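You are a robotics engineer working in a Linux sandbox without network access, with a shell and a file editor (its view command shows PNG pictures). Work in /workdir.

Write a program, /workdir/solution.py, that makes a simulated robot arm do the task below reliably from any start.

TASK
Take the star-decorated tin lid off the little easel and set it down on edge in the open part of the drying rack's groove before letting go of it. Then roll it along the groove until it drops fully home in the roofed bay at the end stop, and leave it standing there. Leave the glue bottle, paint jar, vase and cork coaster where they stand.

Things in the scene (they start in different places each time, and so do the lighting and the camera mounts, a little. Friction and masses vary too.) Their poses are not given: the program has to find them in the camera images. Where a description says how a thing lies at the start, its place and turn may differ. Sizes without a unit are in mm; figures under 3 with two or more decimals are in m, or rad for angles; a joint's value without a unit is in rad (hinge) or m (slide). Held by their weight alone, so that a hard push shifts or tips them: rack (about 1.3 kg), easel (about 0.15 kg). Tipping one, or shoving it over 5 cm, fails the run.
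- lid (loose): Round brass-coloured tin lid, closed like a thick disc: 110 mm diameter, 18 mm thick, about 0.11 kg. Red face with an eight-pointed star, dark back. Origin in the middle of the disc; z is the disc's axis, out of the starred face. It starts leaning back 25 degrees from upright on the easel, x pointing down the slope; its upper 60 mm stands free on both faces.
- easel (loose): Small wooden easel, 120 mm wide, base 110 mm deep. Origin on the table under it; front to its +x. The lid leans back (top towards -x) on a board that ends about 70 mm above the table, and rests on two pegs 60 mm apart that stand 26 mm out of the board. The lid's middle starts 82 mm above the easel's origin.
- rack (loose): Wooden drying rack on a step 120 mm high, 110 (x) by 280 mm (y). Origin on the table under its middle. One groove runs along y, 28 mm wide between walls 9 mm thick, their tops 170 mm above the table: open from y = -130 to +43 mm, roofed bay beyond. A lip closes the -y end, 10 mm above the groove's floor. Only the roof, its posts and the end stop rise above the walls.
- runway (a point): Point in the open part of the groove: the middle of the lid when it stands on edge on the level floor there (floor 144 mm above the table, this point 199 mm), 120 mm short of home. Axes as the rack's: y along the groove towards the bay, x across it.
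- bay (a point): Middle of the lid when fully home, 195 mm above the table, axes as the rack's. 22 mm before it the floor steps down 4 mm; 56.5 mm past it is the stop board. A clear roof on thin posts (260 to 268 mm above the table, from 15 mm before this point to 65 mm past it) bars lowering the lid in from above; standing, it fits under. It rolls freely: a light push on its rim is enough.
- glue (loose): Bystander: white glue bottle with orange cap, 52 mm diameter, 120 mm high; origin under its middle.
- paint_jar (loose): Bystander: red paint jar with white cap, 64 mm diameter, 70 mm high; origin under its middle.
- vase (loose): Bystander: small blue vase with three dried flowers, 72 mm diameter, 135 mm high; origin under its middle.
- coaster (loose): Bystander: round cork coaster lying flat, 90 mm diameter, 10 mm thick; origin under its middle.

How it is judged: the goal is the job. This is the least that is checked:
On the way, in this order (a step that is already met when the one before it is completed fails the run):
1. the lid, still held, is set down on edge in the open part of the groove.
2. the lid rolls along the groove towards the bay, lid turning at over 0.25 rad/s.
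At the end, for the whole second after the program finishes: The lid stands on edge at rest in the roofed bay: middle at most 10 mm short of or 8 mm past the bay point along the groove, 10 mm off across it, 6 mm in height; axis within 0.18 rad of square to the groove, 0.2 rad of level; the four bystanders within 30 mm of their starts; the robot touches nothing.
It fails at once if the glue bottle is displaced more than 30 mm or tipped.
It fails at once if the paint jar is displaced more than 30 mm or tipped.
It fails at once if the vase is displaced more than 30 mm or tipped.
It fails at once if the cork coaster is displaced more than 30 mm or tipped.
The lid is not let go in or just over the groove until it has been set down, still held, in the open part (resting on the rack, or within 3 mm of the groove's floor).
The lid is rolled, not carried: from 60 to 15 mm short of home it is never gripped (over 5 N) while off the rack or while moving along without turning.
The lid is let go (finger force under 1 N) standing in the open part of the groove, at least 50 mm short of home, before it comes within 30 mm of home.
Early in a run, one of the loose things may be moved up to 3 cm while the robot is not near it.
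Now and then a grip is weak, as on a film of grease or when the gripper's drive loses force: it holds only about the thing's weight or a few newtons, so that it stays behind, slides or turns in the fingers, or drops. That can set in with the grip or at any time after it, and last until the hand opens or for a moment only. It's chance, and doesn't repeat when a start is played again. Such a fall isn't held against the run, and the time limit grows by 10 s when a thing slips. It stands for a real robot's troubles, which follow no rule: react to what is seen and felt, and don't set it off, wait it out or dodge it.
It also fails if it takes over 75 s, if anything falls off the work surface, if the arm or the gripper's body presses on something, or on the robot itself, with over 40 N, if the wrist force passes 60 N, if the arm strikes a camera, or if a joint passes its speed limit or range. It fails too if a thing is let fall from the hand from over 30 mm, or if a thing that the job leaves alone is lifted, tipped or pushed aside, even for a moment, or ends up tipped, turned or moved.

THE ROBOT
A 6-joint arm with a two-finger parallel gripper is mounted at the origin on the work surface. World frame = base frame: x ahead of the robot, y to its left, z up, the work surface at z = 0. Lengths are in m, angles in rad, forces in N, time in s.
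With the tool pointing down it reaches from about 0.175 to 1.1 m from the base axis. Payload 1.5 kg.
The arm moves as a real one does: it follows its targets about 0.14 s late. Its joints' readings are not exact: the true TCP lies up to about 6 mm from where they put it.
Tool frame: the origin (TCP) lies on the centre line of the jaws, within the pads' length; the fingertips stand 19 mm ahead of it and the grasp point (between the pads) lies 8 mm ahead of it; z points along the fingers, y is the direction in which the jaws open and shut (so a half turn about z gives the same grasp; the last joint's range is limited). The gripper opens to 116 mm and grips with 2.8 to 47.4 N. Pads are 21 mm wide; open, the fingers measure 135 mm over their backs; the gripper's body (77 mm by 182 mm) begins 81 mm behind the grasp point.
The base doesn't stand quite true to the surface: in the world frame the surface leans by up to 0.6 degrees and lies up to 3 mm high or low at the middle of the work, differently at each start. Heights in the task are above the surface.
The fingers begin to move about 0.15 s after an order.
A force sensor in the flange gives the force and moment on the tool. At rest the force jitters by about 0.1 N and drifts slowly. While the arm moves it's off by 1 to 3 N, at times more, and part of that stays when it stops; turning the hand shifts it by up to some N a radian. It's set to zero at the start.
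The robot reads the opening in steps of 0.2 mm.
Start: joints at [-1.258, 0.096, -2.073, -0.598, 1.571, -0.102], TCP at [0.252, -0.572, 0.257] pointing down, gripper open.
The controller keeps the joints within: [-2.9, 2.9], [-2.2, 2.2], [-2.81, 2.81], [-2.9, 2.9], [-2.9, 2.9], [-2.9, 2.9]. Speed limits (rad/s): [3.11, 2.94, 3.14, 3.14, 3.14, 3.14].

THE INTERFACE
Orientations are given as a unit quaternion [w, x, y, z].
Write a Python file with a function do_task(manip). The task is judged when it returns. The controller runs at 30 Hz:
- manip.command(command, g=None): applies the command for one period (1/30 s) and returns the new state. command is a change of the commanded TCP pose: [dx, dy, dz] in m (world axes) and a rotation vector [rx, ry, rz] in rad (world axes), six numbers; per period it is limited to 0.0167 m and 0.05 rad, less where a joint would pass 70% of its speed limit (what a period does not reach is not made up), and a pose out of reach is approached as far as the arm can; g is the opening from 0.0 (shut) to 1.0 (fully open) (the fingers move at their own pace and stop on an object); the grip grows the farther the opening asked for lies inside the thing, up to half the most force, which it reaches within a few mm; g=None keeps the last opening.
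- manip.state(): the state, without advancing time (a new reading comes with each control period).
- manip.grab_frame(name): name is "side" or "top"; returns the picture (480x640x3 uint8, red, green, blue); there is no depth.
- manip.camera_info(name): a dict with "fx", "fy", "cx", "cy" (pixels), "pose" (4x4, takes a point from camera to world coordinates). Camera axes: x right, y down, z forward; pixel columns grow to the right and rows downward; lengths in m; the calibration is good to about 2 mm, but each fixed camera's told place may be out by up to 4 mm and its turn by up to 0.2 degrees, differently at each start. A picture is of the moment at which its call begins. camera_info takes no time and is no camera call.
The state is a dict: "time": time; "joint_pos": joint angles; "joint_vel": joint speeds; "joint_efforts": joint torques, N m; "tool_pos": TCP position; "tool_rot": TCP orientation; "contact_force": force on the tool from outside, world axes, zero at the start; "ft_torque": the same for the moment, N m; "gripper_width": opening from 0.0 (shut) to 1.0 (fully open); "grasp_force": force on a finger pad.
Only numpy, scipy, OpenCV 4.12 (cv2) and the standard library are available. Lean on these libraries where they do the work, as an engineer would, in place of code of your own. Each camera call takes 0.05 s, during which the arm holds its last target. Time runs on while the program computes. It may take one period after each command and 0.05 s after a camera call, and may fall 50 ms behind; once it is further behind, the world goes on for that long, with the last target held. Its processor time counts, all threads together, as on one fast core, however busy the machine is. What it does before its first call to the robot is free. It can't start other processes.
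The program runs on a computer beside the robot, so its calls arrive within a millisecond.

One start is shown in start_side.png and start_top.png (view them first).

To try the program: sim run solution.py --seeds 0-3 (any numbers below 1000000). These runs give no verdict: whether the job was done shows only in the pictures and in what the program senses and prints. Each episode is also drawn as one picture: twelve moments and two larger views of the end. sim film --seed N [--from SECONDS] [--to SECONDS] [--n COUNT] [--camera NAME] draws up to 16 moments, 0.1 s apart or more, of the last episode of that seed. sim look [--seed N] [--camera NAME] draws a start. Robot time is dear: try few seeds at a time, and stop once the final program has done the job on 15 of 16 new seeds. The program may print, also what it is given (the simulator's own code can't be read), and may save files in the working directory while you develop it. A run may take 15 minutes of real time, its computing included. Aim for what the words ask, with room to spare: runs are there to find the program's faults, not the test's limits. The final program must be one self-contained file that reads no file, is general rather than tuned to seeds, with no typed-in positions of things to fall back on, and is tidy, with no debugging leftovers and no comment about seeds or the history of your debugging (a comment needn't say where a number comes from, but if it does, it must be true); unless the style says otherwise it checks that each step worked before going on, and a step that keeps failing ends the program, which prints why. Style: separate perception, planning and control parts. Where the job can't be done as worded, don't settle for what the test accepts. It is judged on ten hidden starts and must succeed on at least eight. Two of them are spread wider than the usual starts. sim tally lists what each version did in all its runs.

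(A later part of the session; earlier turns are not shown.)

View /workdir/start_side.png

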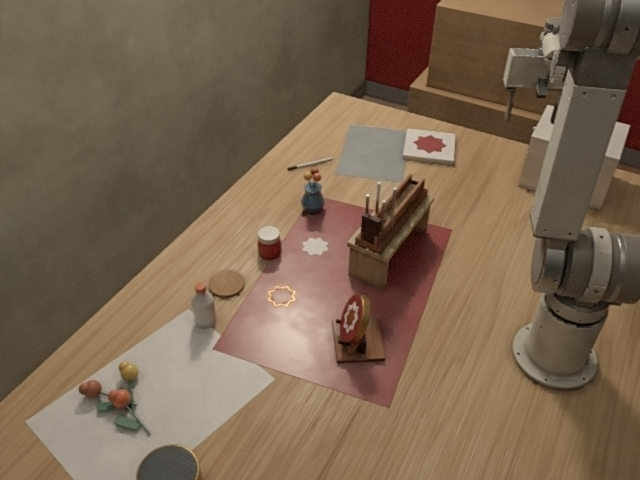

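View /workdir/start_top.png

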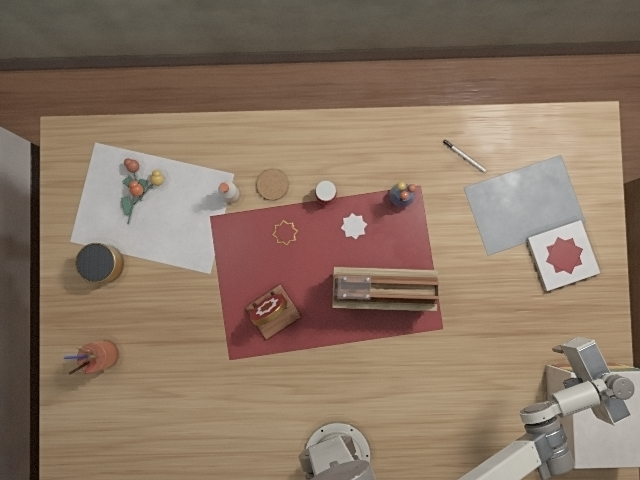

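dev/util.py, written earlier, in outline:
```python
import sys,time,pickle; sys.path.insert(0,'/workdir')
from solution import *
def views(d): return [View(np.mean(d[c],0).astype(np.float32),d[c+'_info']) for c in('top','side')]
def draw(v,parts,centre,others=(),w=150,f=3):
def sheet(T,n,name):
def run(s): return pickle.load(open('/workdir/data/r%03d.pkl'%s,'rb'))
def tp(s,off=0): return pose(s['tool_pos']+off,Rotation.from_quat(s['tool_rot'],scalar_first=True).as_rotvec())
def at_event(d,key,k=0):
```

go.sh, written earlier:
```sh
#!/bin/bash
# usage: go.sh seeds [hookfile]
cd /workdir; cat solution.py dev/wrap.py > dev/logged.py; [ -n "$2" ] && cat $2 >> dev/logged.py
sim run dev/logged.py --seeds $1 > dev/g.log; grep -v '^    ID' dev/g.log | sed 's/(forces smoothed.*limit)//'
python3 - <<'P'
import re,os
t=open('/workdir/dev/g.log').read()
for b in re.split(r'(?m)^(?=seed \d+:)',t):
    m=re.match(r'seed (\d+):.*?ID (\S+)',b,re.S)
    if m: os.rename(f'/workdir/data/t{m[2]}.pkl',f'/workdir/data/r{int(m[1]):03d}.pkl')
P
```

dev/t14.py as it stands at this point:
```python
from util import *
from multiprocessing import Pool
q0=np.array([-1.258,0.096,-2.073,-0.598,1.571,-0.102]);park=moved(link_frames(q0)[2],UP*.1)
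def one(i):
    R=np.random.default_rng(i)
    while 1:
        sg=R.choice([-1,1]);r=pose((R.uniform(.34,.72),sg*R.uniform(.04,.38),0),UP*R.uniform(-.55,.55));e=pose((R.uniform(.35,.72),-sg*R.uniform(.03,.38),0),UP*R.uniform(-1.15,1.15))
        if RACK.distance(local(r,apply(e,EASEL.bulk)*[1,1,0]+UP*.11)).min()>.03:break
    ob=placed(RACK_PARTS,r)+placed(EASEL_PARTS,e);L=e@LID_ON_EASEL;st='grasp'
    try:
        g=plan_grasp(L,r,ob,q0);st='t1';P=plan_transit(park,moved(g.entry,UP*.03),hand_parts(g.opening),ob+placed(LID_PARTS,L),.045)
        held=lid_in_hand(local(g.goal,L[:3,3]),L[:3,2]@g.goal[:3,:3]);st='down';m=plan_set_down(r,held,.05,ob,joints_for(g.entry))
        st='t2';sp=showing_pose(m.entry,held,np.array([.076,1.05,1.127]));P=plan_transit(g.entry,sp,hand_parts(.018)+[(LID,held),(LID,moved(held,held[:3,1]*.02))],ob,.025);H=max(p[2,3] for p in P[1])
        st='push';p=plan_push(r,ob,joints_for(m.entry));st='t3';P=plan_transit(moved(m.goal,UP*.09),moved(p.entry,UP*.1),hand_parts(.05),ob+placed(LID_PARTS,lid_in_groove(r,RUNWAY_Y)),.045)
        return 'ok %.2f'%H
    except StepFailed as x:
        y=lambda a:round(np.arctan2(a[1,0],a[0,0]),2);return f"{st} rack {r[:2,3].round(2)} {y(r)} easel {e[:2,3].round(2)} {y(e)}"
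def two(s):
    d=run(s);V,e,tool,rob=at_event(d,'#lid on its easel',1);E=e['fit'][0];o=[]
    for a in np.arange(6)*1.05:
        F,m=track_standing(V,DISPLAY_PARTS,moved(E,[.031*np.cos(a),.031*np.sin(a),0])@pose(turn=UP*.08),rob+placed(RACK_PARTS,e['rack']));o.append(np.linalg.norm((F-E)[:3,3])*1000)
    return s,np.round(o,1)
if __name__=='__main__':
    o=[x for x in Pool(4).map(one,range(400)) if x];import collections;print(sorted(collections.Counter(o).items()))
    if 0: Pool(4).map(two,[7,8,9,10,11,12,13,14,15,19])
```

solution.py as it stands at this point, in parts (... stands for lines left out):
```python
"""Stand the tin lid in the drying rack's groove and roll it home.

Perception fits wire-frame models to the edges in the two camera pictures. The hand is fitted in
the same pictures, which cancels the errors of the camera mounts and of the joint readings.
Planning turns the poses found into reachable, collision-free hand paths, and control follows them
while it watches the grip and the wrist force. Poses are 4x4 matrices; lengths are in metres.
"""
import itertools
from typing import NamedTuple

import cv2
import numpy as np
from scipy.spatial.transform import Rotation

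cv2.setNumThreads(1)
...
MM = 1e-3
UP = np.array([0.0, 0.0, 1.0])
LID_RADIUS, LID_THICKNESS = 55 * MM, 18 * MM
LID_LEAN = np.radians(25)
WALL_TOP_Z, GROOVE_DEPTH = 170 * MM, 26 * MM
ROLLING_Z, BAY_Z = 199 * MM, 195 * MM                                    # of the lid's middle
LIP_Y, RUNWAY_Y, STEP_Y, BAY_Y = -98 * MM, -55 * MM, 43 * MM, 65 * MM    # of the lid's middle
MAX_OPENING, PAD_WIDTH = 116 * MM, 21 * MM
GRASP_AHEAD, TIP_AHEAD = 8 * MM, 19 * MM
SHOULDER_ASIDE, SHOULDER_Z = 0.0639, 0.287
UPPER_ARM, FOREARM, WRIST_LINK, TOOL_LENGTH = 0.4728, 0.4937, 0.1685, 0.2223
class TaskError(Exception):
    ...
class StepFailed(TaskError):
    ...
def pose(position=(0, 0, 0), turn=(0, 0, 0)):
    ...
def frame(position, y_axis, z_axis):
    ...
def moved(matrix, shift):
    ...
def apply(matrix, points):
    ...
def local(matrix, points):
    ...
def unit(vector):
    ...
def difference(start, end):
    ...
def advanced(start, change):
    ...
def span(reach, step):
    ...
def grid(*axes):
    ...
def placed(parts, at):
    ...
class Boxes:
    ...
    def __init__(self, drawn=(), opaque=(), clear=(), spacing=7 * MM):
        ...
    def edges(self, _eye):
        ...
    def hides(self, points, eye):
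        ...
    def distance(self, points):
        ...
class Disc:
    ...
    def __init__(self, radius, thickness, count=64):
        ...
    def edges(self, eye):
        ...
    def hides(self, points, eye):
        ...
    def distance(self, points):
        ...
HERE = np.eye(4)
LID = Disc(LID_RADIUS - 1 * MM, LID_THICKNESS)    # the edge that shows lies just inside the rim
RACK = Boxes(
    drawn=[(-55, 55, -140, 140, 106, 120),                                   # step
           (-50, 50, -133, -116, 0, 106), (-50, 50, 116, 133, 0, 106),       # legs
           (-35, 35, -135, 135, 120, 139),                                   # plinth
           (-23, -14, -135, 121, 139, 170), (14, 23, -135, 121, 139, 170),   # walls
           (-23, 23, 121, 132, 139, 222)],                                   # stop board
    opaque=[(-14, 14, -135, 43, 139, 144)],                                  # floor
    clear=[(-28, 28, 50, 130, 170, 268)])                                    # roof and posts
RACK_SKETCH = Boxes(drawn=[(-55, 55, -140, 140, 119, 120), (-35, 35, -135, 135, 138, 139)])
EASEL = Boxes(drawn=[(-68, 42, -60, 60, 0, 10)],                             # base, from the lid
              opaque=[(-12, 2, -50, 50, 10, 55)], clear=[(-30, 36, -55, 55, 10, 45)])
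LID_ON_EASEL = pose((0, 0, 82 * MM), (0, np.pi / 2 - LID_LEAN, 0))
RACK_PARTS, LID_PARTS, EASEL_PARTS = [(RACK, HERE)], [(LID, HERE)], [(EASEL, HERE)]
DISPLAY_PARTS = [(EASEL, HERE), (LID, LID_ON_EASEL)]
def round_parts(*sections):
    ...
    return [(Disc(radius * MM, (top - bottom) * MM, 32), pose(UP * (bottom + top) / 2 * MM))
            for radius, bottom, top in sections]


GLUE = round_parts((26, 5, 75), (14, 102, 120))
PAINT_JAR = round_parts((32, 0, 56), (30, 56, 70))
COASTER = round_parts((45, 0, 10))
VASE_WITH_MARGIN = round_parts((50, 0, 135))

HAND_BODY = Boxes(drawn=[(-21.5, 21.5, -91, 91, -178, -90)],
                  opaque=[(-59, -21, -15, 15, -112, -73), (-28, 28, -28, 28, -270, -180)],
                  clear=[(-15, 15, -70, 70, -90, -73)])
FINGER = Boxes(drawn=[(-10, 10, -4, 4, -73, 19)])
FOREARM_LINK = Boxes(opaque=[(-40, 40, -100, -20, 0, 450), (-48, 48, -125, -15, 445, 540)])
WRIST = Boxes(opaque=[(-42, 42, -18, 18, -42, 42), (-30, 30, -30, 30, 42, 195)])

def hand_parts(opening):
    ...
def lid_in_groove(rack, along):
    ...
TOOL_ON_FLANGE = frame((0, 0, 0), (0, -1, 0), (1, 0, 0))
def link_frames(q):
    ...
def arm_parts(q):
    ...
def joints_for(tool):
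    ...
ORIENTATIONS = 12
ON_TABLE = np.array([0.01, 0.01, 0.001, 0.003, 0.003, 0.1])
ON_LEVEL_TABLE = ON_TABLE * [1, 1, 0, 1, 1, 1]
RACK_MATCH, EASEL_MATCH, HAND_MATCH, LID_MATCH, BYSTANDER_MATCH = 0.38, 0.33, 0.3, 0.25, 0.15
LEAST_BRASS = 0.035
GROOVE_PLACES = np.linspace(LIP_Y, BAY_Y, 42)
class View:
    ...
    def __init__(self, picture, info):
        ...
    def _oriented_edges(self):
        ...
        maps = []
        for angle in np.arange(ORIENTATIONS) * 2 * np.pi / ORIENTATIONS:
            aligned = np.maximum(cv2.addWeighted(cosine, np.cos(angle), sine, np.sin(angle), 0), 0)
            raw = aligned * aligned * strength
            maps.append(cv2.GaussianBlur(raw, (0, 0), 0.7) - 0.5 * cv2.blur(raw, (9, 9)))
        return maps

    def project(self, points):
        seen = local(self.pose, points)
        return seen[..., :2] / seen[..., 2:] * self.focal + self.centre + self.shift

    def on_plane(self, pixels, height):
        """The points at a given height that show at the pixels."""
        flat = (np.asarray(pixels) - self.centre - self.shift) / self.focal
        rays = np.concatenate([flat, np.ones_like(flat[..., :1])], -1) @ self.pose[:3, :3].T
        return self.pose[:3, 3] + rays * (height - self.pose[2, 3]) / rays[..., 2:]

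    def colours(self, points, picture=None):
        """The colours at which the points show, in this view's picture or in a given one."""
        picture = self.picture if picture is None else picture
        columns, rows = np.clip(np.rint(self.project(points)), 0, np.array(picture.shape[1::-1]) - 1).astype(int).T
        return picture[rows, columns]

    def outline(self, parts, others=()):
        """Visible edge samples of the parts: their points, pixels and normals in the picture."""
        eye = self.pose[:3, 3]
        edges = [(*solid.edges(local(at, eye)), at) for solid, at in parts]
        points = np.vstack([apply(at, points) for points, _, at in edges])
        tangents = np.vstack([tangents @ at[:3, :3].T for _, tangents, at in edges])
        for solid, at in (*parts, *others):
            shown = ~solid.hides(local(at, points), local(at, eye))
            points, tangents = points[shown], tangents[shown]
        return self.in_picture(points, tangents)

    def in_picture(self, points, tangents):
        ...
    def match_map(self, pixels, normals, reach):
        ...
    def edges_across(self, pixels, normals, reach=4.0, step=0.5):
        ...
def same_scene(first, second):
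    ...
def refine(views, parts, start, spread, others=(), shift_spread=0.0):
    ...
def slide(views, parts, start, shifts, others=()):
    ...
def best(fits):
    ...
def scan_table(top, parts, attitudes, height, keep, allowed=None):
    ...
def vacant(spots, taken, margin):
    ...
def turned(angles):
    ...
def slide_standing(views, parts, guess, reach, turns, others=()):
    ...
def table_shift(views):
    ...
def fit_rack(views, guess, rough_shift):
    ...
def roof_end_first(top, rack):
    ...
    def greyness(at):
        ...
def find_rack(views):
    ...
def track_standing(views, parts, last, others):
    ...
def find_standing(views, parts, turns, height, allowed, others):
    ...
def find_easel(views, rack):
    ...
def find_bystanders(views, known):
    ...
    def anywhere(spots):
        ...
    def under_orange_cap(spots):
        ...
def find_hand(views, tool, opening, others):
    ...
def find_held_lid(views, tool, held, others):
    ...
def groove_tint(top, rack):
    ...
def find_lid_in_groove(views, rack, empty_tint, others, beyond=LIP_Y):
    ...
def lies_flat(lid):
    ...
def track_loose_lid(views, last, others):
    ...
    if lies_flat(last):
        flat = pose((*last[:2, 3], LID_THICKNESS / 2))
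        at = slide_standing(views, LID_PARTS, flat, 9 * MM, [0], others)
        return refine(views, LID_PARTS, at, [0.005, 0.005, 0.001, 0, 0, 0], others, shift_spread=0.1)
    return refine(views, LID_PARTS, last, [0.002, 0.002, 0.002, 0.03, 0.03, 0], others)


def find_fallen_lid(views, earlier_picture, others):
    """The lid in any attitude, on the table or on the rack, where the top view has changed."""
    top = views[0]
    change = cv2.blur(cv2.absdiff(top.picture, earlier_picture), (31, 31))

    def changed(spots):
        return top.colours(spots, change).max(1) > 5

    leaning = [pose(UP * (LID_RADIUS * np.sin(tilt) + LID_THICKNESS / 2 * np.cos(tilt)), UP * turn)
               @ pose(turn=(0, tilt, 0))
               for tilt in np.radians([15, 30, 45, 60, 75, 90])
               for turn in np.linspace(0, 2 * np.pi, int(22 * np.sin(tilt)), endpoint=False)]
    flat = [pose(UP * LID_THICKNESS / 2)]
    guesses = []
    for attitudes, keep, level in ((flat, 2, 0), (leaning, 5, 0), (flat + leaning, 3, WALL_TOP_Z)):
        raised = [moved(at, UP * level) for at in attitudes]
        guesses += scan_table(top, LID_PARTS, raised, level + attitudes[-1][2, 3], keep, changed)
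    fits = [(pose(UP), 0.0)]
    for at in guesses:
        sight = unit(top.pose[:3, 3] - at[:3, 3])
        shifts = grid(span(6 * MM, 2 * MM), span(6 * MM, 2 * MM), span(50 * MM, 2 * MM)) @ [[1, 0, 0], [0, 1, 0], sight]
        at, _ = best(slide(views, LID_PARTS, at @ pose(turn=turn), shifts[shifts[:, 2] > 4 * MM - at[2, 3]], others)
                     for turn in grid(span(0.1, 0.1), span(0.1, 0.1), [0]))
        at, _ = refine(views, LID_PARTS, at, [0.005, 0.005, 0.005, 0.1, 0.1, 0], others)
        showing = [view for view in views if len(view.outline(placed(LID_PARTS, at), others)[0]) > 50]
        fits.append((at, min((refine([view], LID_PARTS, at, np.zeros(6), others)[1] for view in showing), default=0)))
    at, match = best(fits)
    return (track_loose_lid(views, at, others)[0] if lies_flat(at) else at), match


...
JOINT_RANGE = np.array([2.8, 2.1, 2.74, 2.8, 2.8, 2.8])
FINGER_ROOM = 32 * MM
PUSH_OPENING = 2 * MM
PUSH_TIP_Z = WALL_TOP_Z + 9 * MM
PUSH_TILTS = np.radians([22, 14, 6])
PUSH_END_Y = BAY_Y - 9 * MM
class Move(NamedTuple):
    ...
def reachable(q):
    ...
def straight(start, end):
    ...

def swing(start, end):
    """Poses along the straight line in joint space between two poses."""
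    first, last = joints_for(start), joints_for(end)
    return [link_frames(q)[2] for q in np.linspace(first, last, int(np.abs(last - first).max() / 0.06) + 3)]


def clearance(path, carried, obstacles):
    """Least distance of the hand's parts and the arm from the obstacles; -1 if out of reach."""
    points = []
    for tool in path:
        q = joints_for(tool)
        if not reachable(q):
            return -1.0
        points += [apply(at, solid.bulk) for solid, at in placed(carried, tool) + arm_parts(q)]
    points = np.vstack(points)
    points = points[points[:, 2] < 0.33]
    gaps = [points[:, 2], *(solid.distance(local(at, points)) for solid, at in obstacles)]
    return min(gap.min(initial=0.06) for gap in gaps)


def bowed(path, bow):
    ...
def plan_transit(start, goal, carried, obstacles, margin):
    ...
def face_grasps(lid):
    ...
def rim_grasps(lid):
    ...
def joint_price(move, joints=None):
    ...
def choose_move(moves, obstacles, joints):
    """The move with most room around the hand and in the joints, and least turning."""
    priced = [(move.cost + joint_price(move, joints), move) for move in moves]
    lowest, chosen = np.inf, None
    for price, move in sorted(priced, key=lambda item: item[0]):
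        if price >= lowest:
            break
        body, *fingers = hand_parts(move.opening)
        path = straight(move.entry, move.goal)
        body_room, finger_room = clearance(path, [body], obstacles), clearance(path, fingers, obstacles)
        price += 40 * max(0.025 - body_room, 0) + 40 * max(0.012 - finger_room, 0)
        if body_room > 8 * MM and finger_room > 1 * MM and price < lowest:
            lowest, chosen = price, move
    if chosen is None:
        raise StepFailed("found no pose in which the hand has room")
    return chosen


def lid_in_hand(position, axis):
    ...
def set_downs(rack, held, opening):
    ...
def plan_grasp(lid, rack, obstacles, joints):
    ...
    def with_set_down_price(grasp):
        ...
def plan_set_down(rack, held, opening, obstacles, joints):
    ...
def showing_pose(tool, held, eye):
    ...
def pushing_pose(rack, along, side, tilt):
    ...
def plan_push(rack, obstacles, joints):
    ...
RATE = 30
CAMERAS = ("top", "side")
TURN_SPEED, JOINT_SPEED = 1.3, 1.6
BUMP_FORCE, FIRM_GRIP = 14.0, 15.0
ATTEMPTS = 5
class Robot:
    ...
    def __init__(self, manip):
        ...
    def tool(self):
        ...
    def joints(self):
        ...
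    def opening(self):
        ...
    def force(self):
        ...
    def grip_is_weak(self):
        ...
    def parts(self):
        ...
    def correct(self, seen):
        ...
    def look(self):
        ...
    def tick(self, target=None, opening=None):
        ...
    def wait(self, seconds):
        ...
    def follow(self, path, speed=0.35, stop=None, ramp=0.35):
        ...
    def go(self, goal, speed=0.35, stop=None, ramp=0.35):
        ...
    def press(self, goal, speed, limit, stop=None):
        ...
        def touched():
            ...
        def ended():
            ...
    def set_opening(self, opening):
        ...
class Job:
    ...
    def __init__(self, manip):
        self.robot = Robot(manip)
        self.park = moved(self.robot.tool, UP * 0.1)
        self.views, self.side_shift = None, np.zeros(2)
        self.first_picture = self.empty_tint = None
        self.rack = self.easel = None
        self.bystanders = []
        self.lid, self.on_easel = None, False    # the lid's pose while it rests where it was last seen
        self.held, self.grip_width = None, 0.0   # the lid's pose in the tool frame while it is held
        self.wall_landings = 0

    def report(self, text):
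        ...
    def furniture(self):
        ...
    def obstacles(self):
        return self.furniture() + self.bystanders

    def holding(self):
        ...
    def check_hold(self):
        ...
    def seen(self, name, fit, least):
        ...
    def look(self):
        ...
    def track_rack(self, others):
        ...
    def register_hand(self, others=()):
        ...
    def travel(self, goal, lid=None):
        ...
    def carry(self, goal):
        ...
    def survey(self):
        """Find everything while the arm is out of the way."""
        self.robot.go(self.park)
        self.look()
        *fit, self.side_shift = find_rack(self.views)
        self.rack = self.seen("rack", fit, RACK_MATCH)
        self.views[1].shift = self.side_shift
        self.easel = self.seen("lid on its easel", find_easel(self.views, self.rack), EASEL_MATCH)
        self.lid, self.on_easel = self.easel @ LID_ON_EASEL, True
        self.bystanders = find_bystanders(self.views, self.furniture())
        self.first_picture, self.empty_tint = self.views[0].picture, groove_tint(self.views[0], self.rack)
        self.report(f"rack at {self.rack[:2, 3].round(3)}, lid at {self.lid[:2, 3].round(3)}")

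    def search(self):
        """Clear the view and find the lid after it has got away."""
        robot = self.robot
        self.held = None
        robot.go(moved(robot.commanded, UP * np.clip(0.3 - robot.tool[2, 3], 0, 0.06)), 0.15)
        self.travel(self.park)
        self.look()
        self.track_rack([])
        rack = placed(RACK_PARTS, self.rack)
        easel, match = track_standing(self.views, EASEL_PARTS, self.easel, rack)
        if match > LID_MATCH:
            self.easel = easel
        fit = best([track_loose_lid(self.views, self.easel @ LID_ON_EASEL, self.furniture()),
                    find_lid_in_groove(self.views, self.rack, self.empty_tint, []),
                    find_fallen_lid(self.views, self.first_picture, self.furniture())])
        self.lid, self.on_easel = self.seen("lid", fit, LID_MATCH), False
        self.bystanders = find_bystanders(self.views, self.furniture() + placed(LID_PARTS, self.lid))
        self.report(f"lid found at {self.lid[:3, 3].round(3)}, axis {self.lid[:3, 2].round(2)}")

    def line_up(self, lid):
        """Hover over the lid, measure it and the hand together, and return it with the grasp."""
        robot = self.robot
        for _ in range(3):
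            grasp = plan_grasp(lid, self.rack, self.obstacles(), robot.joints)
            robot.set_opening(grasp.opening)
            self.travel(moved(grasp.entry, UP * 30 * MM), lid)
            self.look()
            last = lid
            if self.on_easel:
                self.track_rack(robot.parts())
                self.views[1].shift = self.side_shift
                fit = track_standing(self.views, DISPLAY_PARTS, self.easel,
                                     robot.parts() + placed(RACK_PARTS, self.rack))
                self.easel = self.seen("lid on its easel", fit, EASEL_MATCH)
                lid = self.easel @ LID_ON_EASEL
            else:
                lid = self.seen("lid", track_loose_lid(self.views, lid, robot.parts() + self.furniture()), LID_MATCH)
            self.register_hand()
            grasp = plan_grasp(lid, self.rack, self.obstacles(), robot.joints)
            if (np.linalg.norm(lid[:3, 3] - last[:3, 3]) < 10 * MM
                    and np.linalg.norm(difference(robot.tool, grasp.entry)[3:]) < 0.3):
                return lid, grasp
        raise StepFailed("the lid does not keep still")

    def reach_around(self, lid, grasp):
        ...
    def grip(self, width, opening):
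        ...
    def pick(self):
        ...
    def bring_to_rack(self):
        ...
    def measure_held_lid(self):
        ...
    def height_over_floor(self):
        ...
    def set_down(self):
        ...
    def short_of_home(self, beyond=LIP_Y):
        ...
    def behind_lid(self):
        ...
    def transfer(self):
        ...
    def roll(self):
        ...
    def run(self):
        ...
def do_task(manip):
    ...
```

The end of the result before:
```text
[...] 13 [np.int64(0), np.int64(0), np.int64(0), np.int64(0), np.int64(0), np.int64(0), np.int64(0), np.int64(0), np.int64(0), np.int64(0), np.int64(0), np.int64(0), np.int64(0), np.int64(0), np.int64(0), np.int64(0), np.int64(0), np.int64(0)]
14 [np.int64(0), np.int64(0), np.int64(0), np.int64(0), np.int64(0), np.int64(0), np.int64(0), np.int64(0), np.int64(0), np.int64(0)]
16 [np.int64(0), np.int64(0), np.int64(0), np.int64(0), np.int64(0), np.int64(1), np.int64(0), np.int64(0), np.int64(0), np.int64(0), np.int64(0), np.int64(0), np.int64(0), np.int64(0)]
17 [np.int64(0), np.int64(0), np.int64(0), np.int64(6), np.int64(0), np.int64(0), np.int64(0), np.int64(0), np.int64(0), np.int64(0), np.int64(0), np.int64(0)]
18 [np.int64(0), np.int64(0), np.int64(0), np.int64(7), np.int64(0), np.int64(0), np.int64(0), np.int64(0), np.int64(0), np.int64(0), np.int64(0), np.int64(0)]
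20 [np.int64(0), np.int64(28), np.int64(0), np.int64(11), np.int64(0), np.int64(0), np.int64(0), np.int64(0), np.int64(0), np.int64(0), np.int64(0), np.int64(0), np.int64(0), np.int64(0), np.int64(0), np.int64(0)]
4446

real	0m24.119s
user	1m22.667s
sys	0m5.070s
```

```bash
cd /workdir; python3 - <<'E'
s=open('/workdir/solution.py').read()
s=s.replace("VASE_WITH_MARGIN = round_parts((50, 0, 135))\n","VASE_WITH_MARGIN = round_parts((50, 0, 135))\nROBOT_BASE = round_parts((85, 0, 360))\n").replace("return self.furniture() + self.bystanders","return self.furniture() + self.bystanders + ROBOT_BASE")
open('/workdir/solution.py','w').write(s)
E
sed -i 's/ob=placed(RACK_PARTS,r)+placed(EASEL_PARTS,e);L/ob=placed(RACK_PARTS,r)+placed(EASEL_PARTS,e)+ROBOT_BASE;L/' dev/t14.py; OMP_NUM_THREADS=1 python3 dev/t14.py
cp dev/hook_drop.py dev/h.py; cat >> dev/h.py <<'E'
K={(0.596,-0.16):('t',2.8,.6,22),(0.529,0.198):('t',3.4,.6,22),(0.423,0.154):('t',3.3,.6,22),(0.419,0.243):('d',.07,.25,19.5)}
E
dev/go.sh 16,20,21,22 dev/h.py
```

```text
[('ok 0.31', 304), ('ok 0.32', 22), ('ok 0.34', 5), ('ok 0.36', 2), ('ok 0.38', 40), ('ok 0.39', 9), ('ok 0.40', 4), ('ok 0.41', 1), ('ok 0.42', 7), ('ok 0.43', 1), ('ok 0.44', 1), ('push rack [0.34 0.07] -0.47 easel [ 0.44 -0.29] 0.99', 1), ('push rack [0.34 0.12] -0.42 easel [ 0.61 -0.14] 0.17', 1), ('push rack [0.37 0.06] -0.44 easel [ 0.68 -0.15] 0.77', 1), ('push rack [0.39 0.09] -0.54 easel [ 0.43 -0.32] 1.05', 1)]
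seed 16: ran (58.82 s, 4.68 s of it while the program computed)
  peaks : {'wrist_N': 7.44, 'joint_speed': 0.31}
  printed:
      1.3 s  rack at [ 0.595 -0.317], lid at [0.42  0.243]
    mode ('d', 0.07, 0.25, 19.5)
     10.8 s  lid picked up
    slack at 17.4 [ 0.592 -0.371  0.306]
     17.9 s  transfer: the lid slipped out of the fingers
     20.4 s  lid found at [ 0.586 -0.369  0.199], axis [ 1.   -0.07 -0.01]
     29.8 s  transfer: the grip weakened, so the lid was put back
     32.2 s  lid found at [ 0.584 -0.362  0.2  ], axis [ 1.   -0.03 -0.03]
     39.6 s  lid picked up
     47.8 s  lid set down, felt at -1.2 mm from the floor's height
     50.0 s  lid stands 115 mm short of home
     57.4 s  lid is home, -3.5 mm from the bay point
    rack 0.54 lid_on_its_easel 0.56 rack 0.53 lid_on_its_easel 0.47 hand 0.49 rack 0.52 hand 0.55 lid_in_the_hand 0.37 rack 0.53 lid 0.40 lid 0.39 hand 0.53 rack 0.53 lid 0.43 lid 0.37 hand 0.48 rack 0.52 hand 0.52 lid_in_the_hand 0.47 lid_in_the_groove 0.48 hand 0.51 lid_in_the_groove 0.37
seed 20: ran (26.43 s, 8.53 s of it while the program computed)
  peaks : {'wrist_N': 2.19, 'joint_speed': 0.31}
  printed:
      1.1 s  rack at [ 0.546 -0.169], lid at [0.422 0.154]
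    mode ('t', 3.3, 0.6, 22)
     10.8 s  lid picked up
    slack at 13.0 [0.374 0.149 0.415]
     13.9 s  transfer: the lid slipped out of the fingers
     16.8 s  lid found at [0.512 0.043 0.005], axis [0. 0. 1.]
     16.8 s  transfer: found no pose in which the hand has room
     19.1 s  lid found at [0.512 0.044 0.006], axis [0. 0. 1.]
     19.1 s  transfer: found no pose in which the hand has room
     21.4 s  lid found at [0.512 0.043 0.005], axis [0. 0. 1.]
     21.4 s  transfer: found no pose in which the hand has room
     23.6 s  lid found at [0.512 0.043 0.005], axis [0. 0. 1.]
     23.6 s  transfer: found no pose in which the hand has room
     23.6 s  giving up: transfer failed 5 times
    rack 0.57 lid_on_its_easel 0.53 rack 0.55 lid_on_its_easel 0.53 hand 0.63 rack 0.55 lid 0.51 rack 0.56 lid 0.51 rack 0.55 lid 0.51 rack 0.55 lid 0.53
seed 21: ran (25.14 s, 6.61 s of it while the program computed)
  peaks : {'wrist_N': 3.15, 'joint_speed': 0.3}
  printed:
      1.1 s  rack at [0.515 0.13 ], lid at [ 0.596 -0.16 ]
    mode ('t', 2.8, 0.6, 22)
      9.7 s  lid picked up
    slack at 11.5 [ 0.637 -0.066  0.274]
     14.2 s  transfer: the lid slipped out of the fingers
     17.2 s  lid found at [0.555 0.009 0.097], axis [ 0.97 -0.24  0.06]
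     17.2 s  transfer: found no pose in which the hand has room
     19.2 s  lid found at [0.56  0.013 0.037], axis [ 0.97 -0.24  0.05]
     19.2 s  transfer: found no pose in which the hand has room
     21.1 s  lid found at [0.56  0.013 0.037], axis [ 0.97 -0.24  0.05]
     21.1 s  transfer: found no pose in which the hand has room
     22.9 s  lid found at [0.555 0.01  0.102], axis [ 0.97 -0.25  0.06]
     22.9 s  transfer: found no pose in which the hand has room
     22.9 s  giving up: transfer failed 5 times
    rack 0.60 lid_on_its_easel 0.52 rack 0.59 lid_on_its_easel 0.51 hand 0.52 rack 0.60 lid 0.72 rack 0.60 lid 0.69 rack 0.60 lid 0.69 rack 0.60 lid 0.72
seed 22: ran (25.78 s, 7.15 s of it while the program computed)
  peaks : {'wrist_N': 2.87, 'joint_speed': 0.29}
  printed:
      1.1 s  rack at [ 0.428 -0.117], lid at [0.53  0.196]
    mode ('t', 3.4, 0.6, 22)
     11.2 s  lid picked up
    slack at 13.6 [ 0.592 -0.035  0.274]
     14.4 s  transfer: the lid slipped out of the fingers
     17.3 s  transfer: cannot see the lid (match 0.25)
     18.8 s  lid found at [0.522 0.186 0.006], axis [-0.96 -0.23 -0.18]
     18.8 s  transfer: found no pose in which the hand has room
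     20.8 s  lid found at [0.521 0.187 0.008], axis [-0.96 -0.23 -0.18]
     20.8 s  transfer: found no pose in which the hand has room
     22.9 s  lid found at [0.521 0.185 0.006], axis [-0.96 -0.24 -0.16]
     22.9 s  transfer: found no pose in which the hand has room
     22.9 s  giving up: transfer failed 5 times
    rack 0.58 lid_on_its_easel 0.52 rack 0.63 lid_on_its_easel 0.51 hand 0.52 rack 0.59 lid 0.25 rack 0.58 lid 0.41 rack 0.59 lid 0.41 rack 0.58 lid 0.42
seed 16 drawn, picture: /workdir/pics/film_119_16.png
seed 20 drawn, picture: /workdir/pics/film_119_20.png
seed 21 drawn, picture: /workdir/pics/film_119_21.png
seed 22 drawn, picture: /workdir/pics/film_119_22.png
4 run
```

```bash
cd /workdir; cat > dev/t17.py <<'E'
from util import *
T=[]
for s in map(int,sys.argv[1:]):
    d=run(s);sh=d['shots'];n=[e for t,x,e in d['ev'] if x=='#lid'][0]['n']
    T+=[cv2.resize([x[2] for x in sh[n-4:n] if x[1]==c][0][...,::-1],None,fx=1.3,fy=1.3,interpolation=cv2.INTER_CUBIC) for c in('top','side')]
sheet(T,2,'t17.png')
d=run(16);trace(d,28.0,29.0,2)
E
python3 dev/t17.py 20 21 22
```

View /workdir/pics/t17.png

```text
28.01 [ 592.  -365.6  230.7] [0. 0. 0.] [ 1.8 -0.  -0.2] [-0.06 -0.72 -0.1 ] w 18.3 f 8.0
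28.07 [ 592.  -365.6  230.7] [0. 0. 0.] [ 1.8 -0.1 -0.3] [-0.06 -0.71 -0.1 ] w 18.3 f 8.0
28.14 [ 592.  -365.6  230.7] [0. 0. 0.] [ 1.6 -0.1 -0.1] [-0.06 -0.7  -0.1 ] w 18.3 f 8.0
28.21 [ 592.  -365.6  230.7] [0. 0. 0.] [ 1.8 -0.1 -0.2] [ 0.   -0.75 -0.1 ] w 18.3 f 8.0
28.27 [ 591.8 -365.7  230.7] [0. 0. 0.] [-0.7  0.7  1. ] [ 0.05 -0.03  0.01] w 18.6 f 0.2
28.34 [ 591.7 -365.9  230.3] [0. 0. 0.] [-1.2 -0.2  0.5] [0.   0.06 0.03] w 24.4 f 0.0
28.41 [ 591.5 -365.7  229.8] [0. 0. 0.] [-1.3  0.2 -0.1] [0.   0.06 0.02] w 32.5 f 0.0
28.48 [ 591.3 -365.6  229.2] [0. 0. 0.] [-1.6  0.3  0.3] [-0.    0.06  0.04] w 41.0 f 0.0
28.54 [ 591.2 -365.5  229. ] [0. 0. 0.] [-1.2  0.2  0.3] [0.02 0.07 0.02] w 47.5 f 0.0
28.61 [ 591.2 -365.5  229. ] [0. 0. 0.] [-1.4  0.1  0.3] [0.02 0.05 0.02] w 49.4 f 0.0
28.68 [ 591.1 -365.5  229. ] [0. 0. 0.] [-1.4  0.1  0.4] [0.02 0.06 0.03] w 49.9 f 0.0
28.74 [ 591.2 -365.5  229. ] [0. 0. 0.] [-1.4  0.1  0.4] [0.02 0.07 0.03] w 49.9 f 0.0
28.81 [ 591.2 -365.5  229. ] [ 0.   -0.    0.17] [-1.2  0.2  0.4] [0.01 0.06 0.03] w 49.9 f 0.0
28.88 [ 591.2 -365.5  229. ] [ 0.01 -0.    0.84] [-1.4  0.   0.2] [0.01 0.06 0.03] w 49.9 f 0.0
28.94 [ 591.  -365.7  229. ] [ 0.02 -0.    1.88] [-1.2  0.1  0.3] [0.03 0.06 0.02] w 49.9 f 0.0
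```

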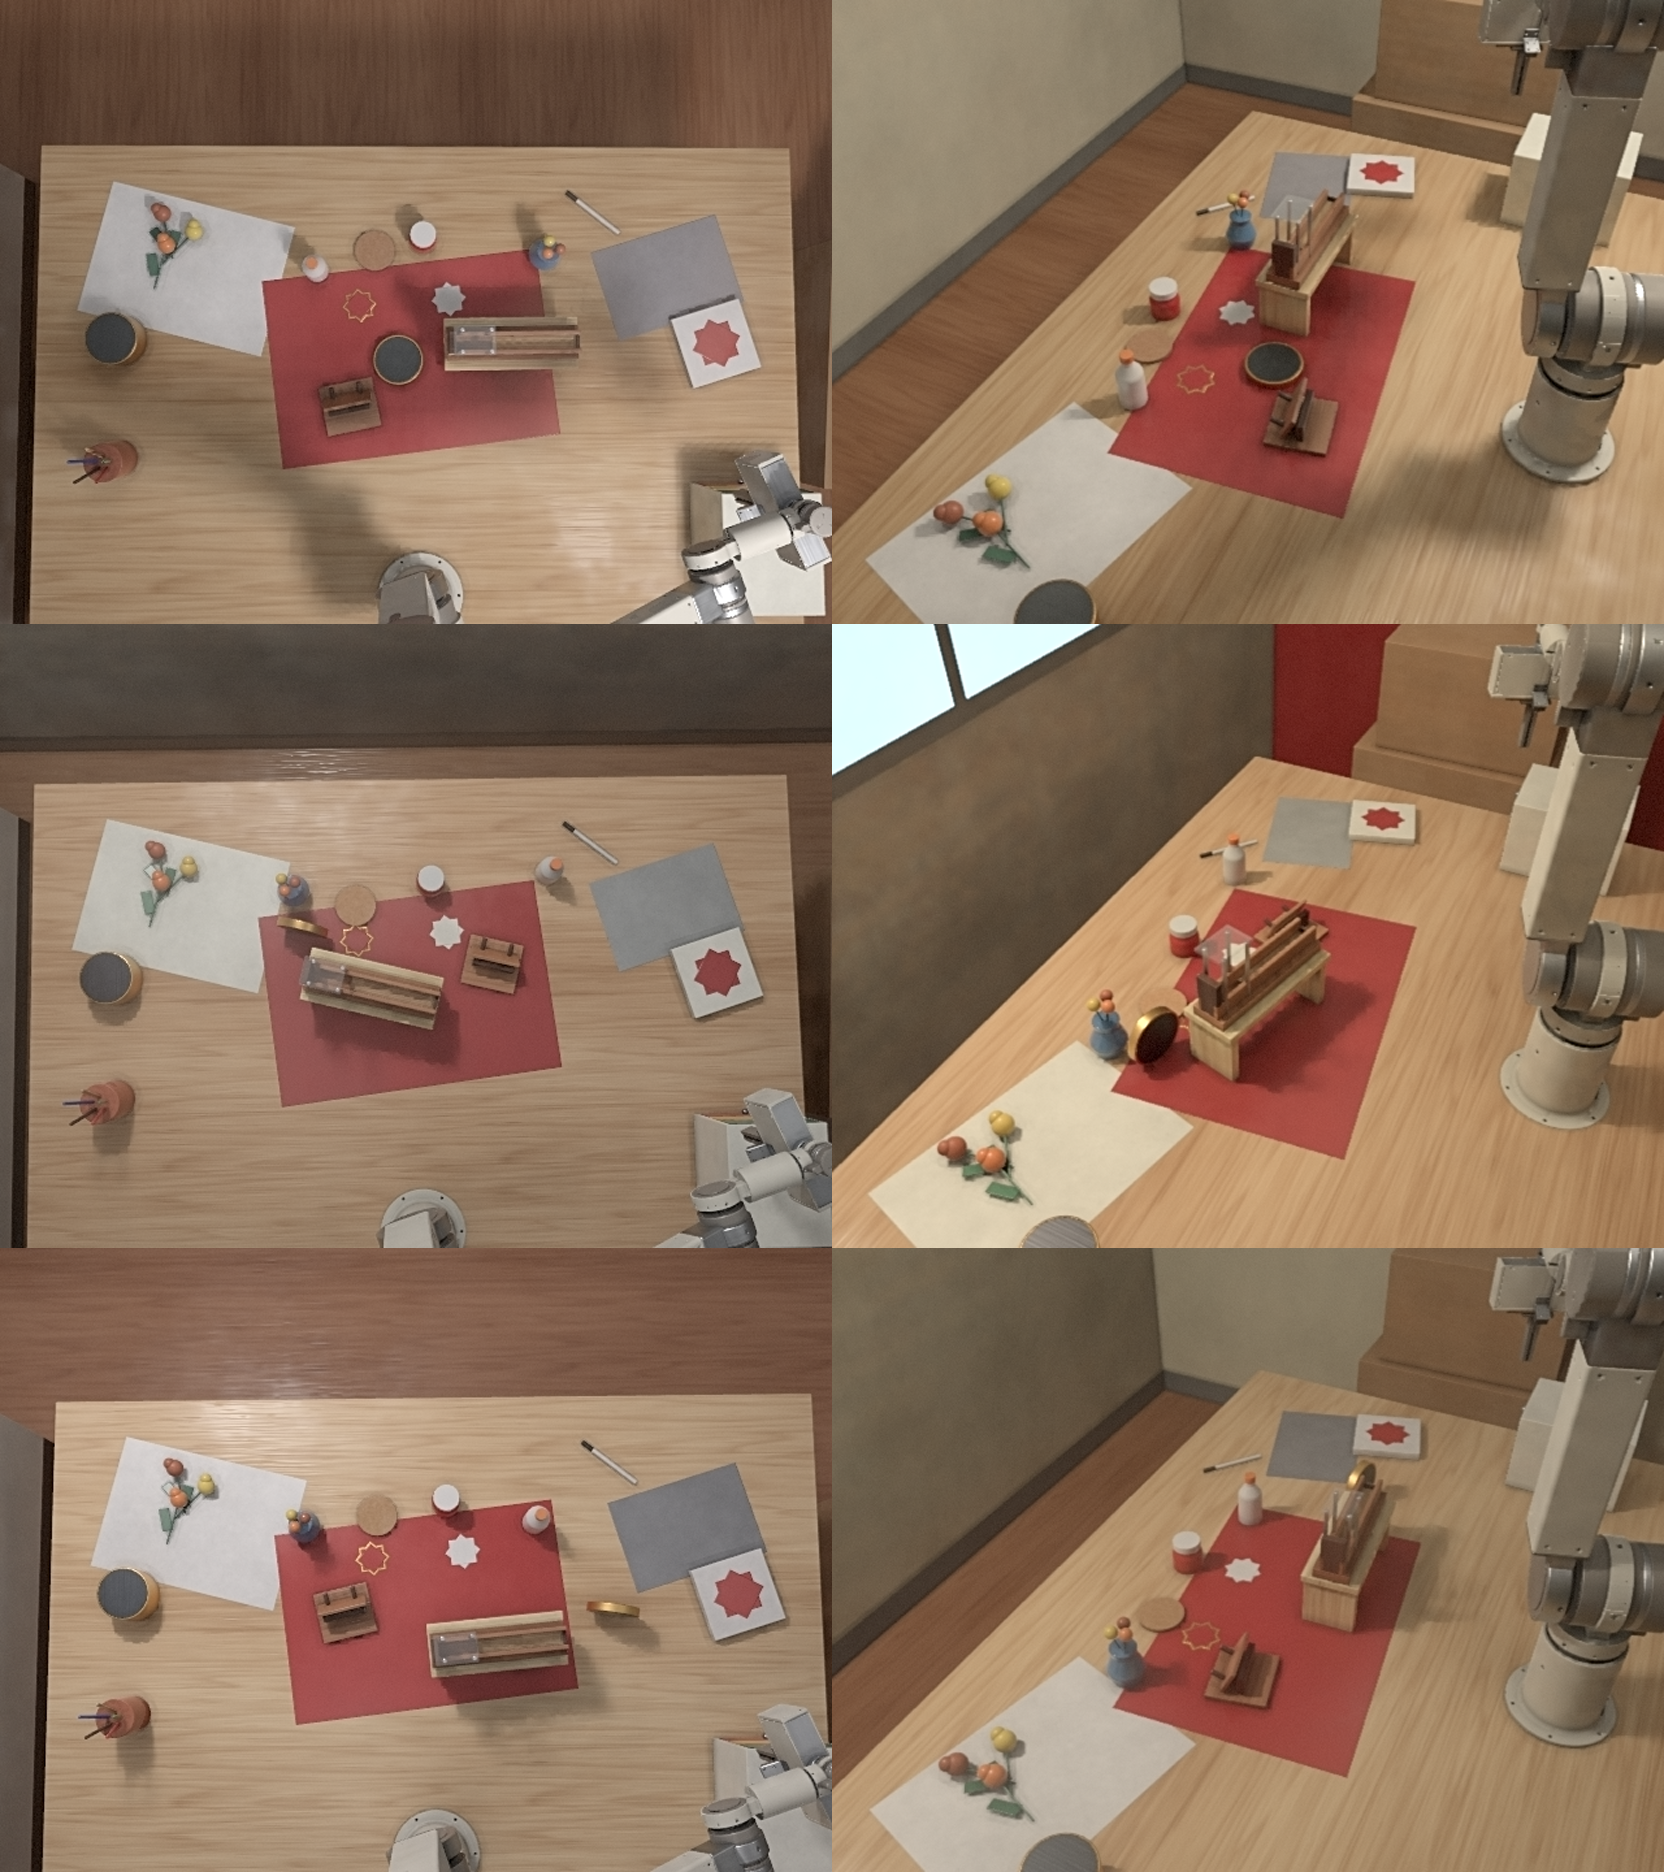

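```bash
cd /workdir; python3 - <<'E'
s=open('/workdir/solution.py').read()
def rep(a,b,new):
    global s
    i=s.index(a);j=s.index(b,i) if b else len(s);s=s[:i]+new+s[j:]
def sub(a,b):
    global s
    assert s.count(a)==1,a
    s=s.replace(a,b)
sub("import itertools\n","import copy\nimport itertools\n")
sub("    def project(self",'''    def new_since(self, earlier):
        """This view with only the edges where it differs from every one of the earlier views."""
        change = np.min([np.abs(cv2.blur(self.picture - view.picture, (3, 3))).max(2) for view in earlier], axis=0)
        view = copy.copy(self)
        view.tensor = self.tensor * cv2.dilate((change > 14).astype(np.float32), np.ones((5, 5)))[..., None]
        view.oriented = view._oriented_edges()
        return view

    def project(self''')
rep("    def colours","    def outline",'''    def colours(self, points):
        last = np.array(self.picture.shape[1::-1]) - 1
        columns, rows = np.clip(np.rint(self.project(points)), 0, last).astype(int).T
        return self.picture[rows, columns]

''')
rep("def find_fallen_lid","# =====",'''def resting_height(tilt):
    return LID_RADIUS * np.sin(tilt) + LID_THICKNESS / 2 * np.cos(tilt)


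def find_fallen_lid(views, earlier_looks, others):
    """The lid in any attitude, on the table or on the rack, among the edges that are new."""
    views = [view.new_since(earlier) for view, earlier in zip(views, zip(*earlier_looks))]
    top = views[0]
    flat = [pose(UP * resting_height(0))]
    leaning = [pose(UP * resting_height(tilt), UP * turn) @ pose(turn=(0, tilt, 0))
               for tilt in np.radians([15, 30, 45, 60, 75, 90])
               for turn in np.linspace(0, 2 * np.pi, int(22 * np.sin(tilt)), endpoint=False)]
    guesses = []
    for attitudes, keep, level in ((flat, 2, 0), (leaning, 6, 0), (flat + leaning, 2, WALL_TOP_Z)):
        raised = [moved(at, UP * level) for at in attitudes]
        guesses += scan_table(top, LID_PARTS, raised, raised[-1][2, 3], keep)
    fits = [(pose(UP), 0.0)]
    for at in guesses:
        axes = np.array([[1, 0, 0], [0, 1, 0], unit(top.pose[:3, 3] - at[:3, 3])])
        shifts = grid(span(8 * MM, 2 * MM), span(8 * MM, 2 * MM), np.arange(-10, 60, 2) * MM) @ axes
        at, _ = best(slide(views, LID_PARTS, at @ pose(turn=turn), shifts, others)
                     for turn in grid(span(0.1, 0.1), span(0.1, 0.1), [0]))
        at, match = refine(views, LID_PARTS, at, [0.005, 0.005, 0.005, 0.1, 0.1, 0], others)
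        if at[2, 3] > resting_height(np.arccos(min(abs(at[2, 2]), 1))) - 10 * MM:
            fits.append((at, match))
    at, match = best(fits)
    return (track_loose_lid(views, at, others)[0] if lies_flat(at) else at), match


''')
sub("self.first_picture = self.empty_tint = None","self.earlier_looks, self.empty_tint = [], None")
sub("self.first_picture, self.empty_tint = self.views[0].picture,","self.earlier_looks, self.empty_tint = [self.views],")
sub("self.first_picture, self.furniture()","self.earlier_looks, self.furniture()")
sub("                lid = self.easel @ LID_ON_EASEL\n","                lid = self.easel @ LID_ON_EASEL\n                self.earlier_looks.append(self.views)\n")
sub('self.seen("lid", fit, LID_MATCH), False','self.seen("lid", fit, LID_MATCH + 0.05), False')
sub("def clearance(path, carried, obstacles):","def clearance(path, carried, obstacles, table_z=0.0):")
sub("gaps = [points[:, 2], *","gaps = [points[:, 2] - table_z, *")
sub("        body_room, finger_room = clearance(path, [body], obstacles), clearance(path, fingers, obstacles)\n",
"        body_room = clearance(path, [body], obstacles)\n        finger_room = clearance(path, fingers, obstacles, -10 * MM)    # the fingers feel for the table\n")
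open('/workdir/solution.py','w').write(s)
E
cat > dev/t18.py <<'E'
from util import *
T=[]
def ev(d,name,k):
    t,txt,e=[x for x in d['ev'] if x[1]==name][k];sh=d['shots'][e['n']-4:e['n']]
    V=[View(np.mean([x[2] for x in sh if x[1]==c],0).astype(np.float32),d['info'][c]) for c in('top','side')];V[1].shift=e['shift'];return V,e
for s in(7,8,9,13,16,20,21,22):
    d=run(s);V,e=ev(d,'#lid',0);E=[ev(d,'#lid on its easel',k)[0] for k in(0,1)];fu=placed(RACK_PARTS,e['rack'])+placed(EASEL_PARTS,e['easel']);t=time.process_time()
    L,m=find_fallen_lid(V,E,fu);t=time.process_time()-t;me=track_loose_lid(V,e['easel']@LID_ON_EASEL,fu)[1]
    ob=fu+find_bystanders(V,fu+[(LID,L)])+ROBOT_BASE
    try:g=plan_grasp(L,e['rack'],ob,np.array([-1.258,0.096,-2.073,-0.598,1.571,-0.102]));g=(g.opening,round(g.cost,2))
    except StepFailed:g=None
    print(s,L[:3,3].round(3),L[:3,2].round(2),round(m,2),'easel hyp',round(me,2),round(t,1),g)
    T+=[draw(v,[(LID,L)],L[:3,3],fu,w=100,f=4) for v in V]
sheet(T,4,'t18.png')
d=run(11);k=[l[0]['time'] for l in d['log'] if l[2]==0 and 17<l[0]['gripper_width']*116<18.5 and l[0]['grasp_force']<15];print(np.round(k,1))
E
OMP_NUM_THREADS=1 python3 dev/t18.py
```

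View /workdir/pics/t18.png

```text
7 [0.529 0.208 0.086] [0.91 0.03 0.41] 0.32 easel hyp 0.49 1.5 (0.05, np.float64(0.0))
8 [ 0.577 -0.027  0.009] [0. 0. 1.] 0.64 easel hyp 0.18 1.5 (0.116, np.float64(0.71))
9 [ 0.329 -0.022  0.011] [0. 0. 1.] 0.56 easel hyp 0.23 1.6 (0.116, np.float64(0.71))
13 [0.569 0.264 0.081] [ 0.77 -0.22  0.61] 0.47 easel hyp 0.31 1.5 (0.05, np.float64(0.0))
16 [0.412 0.238 0.088] [ 0.83  0.54 -0.15] 0.3 easel hyp 0.22 1.5 (0.05, np.float64(0.0))
20 [0.512 0.043 0.005] [0. 0. 1.] 0.6 easel hyp 0.25 1.6 (0.116, np.float64(0.71))
21 [0.667 0.255 0.053] [-0.97  0.23 -0.01] 0.54 easel hyp 0.21 1.5 None
22 [ 0.52  -0.383  0.052] [-0.99  0.15 -0.07] 0.59 easel hyp 0.23 1.5 (0.05, np.float64(0.0))
[7.7 7.8 7.8 7.8 7.9 7.9 7.9 8.  8.  8.  8.1]
```

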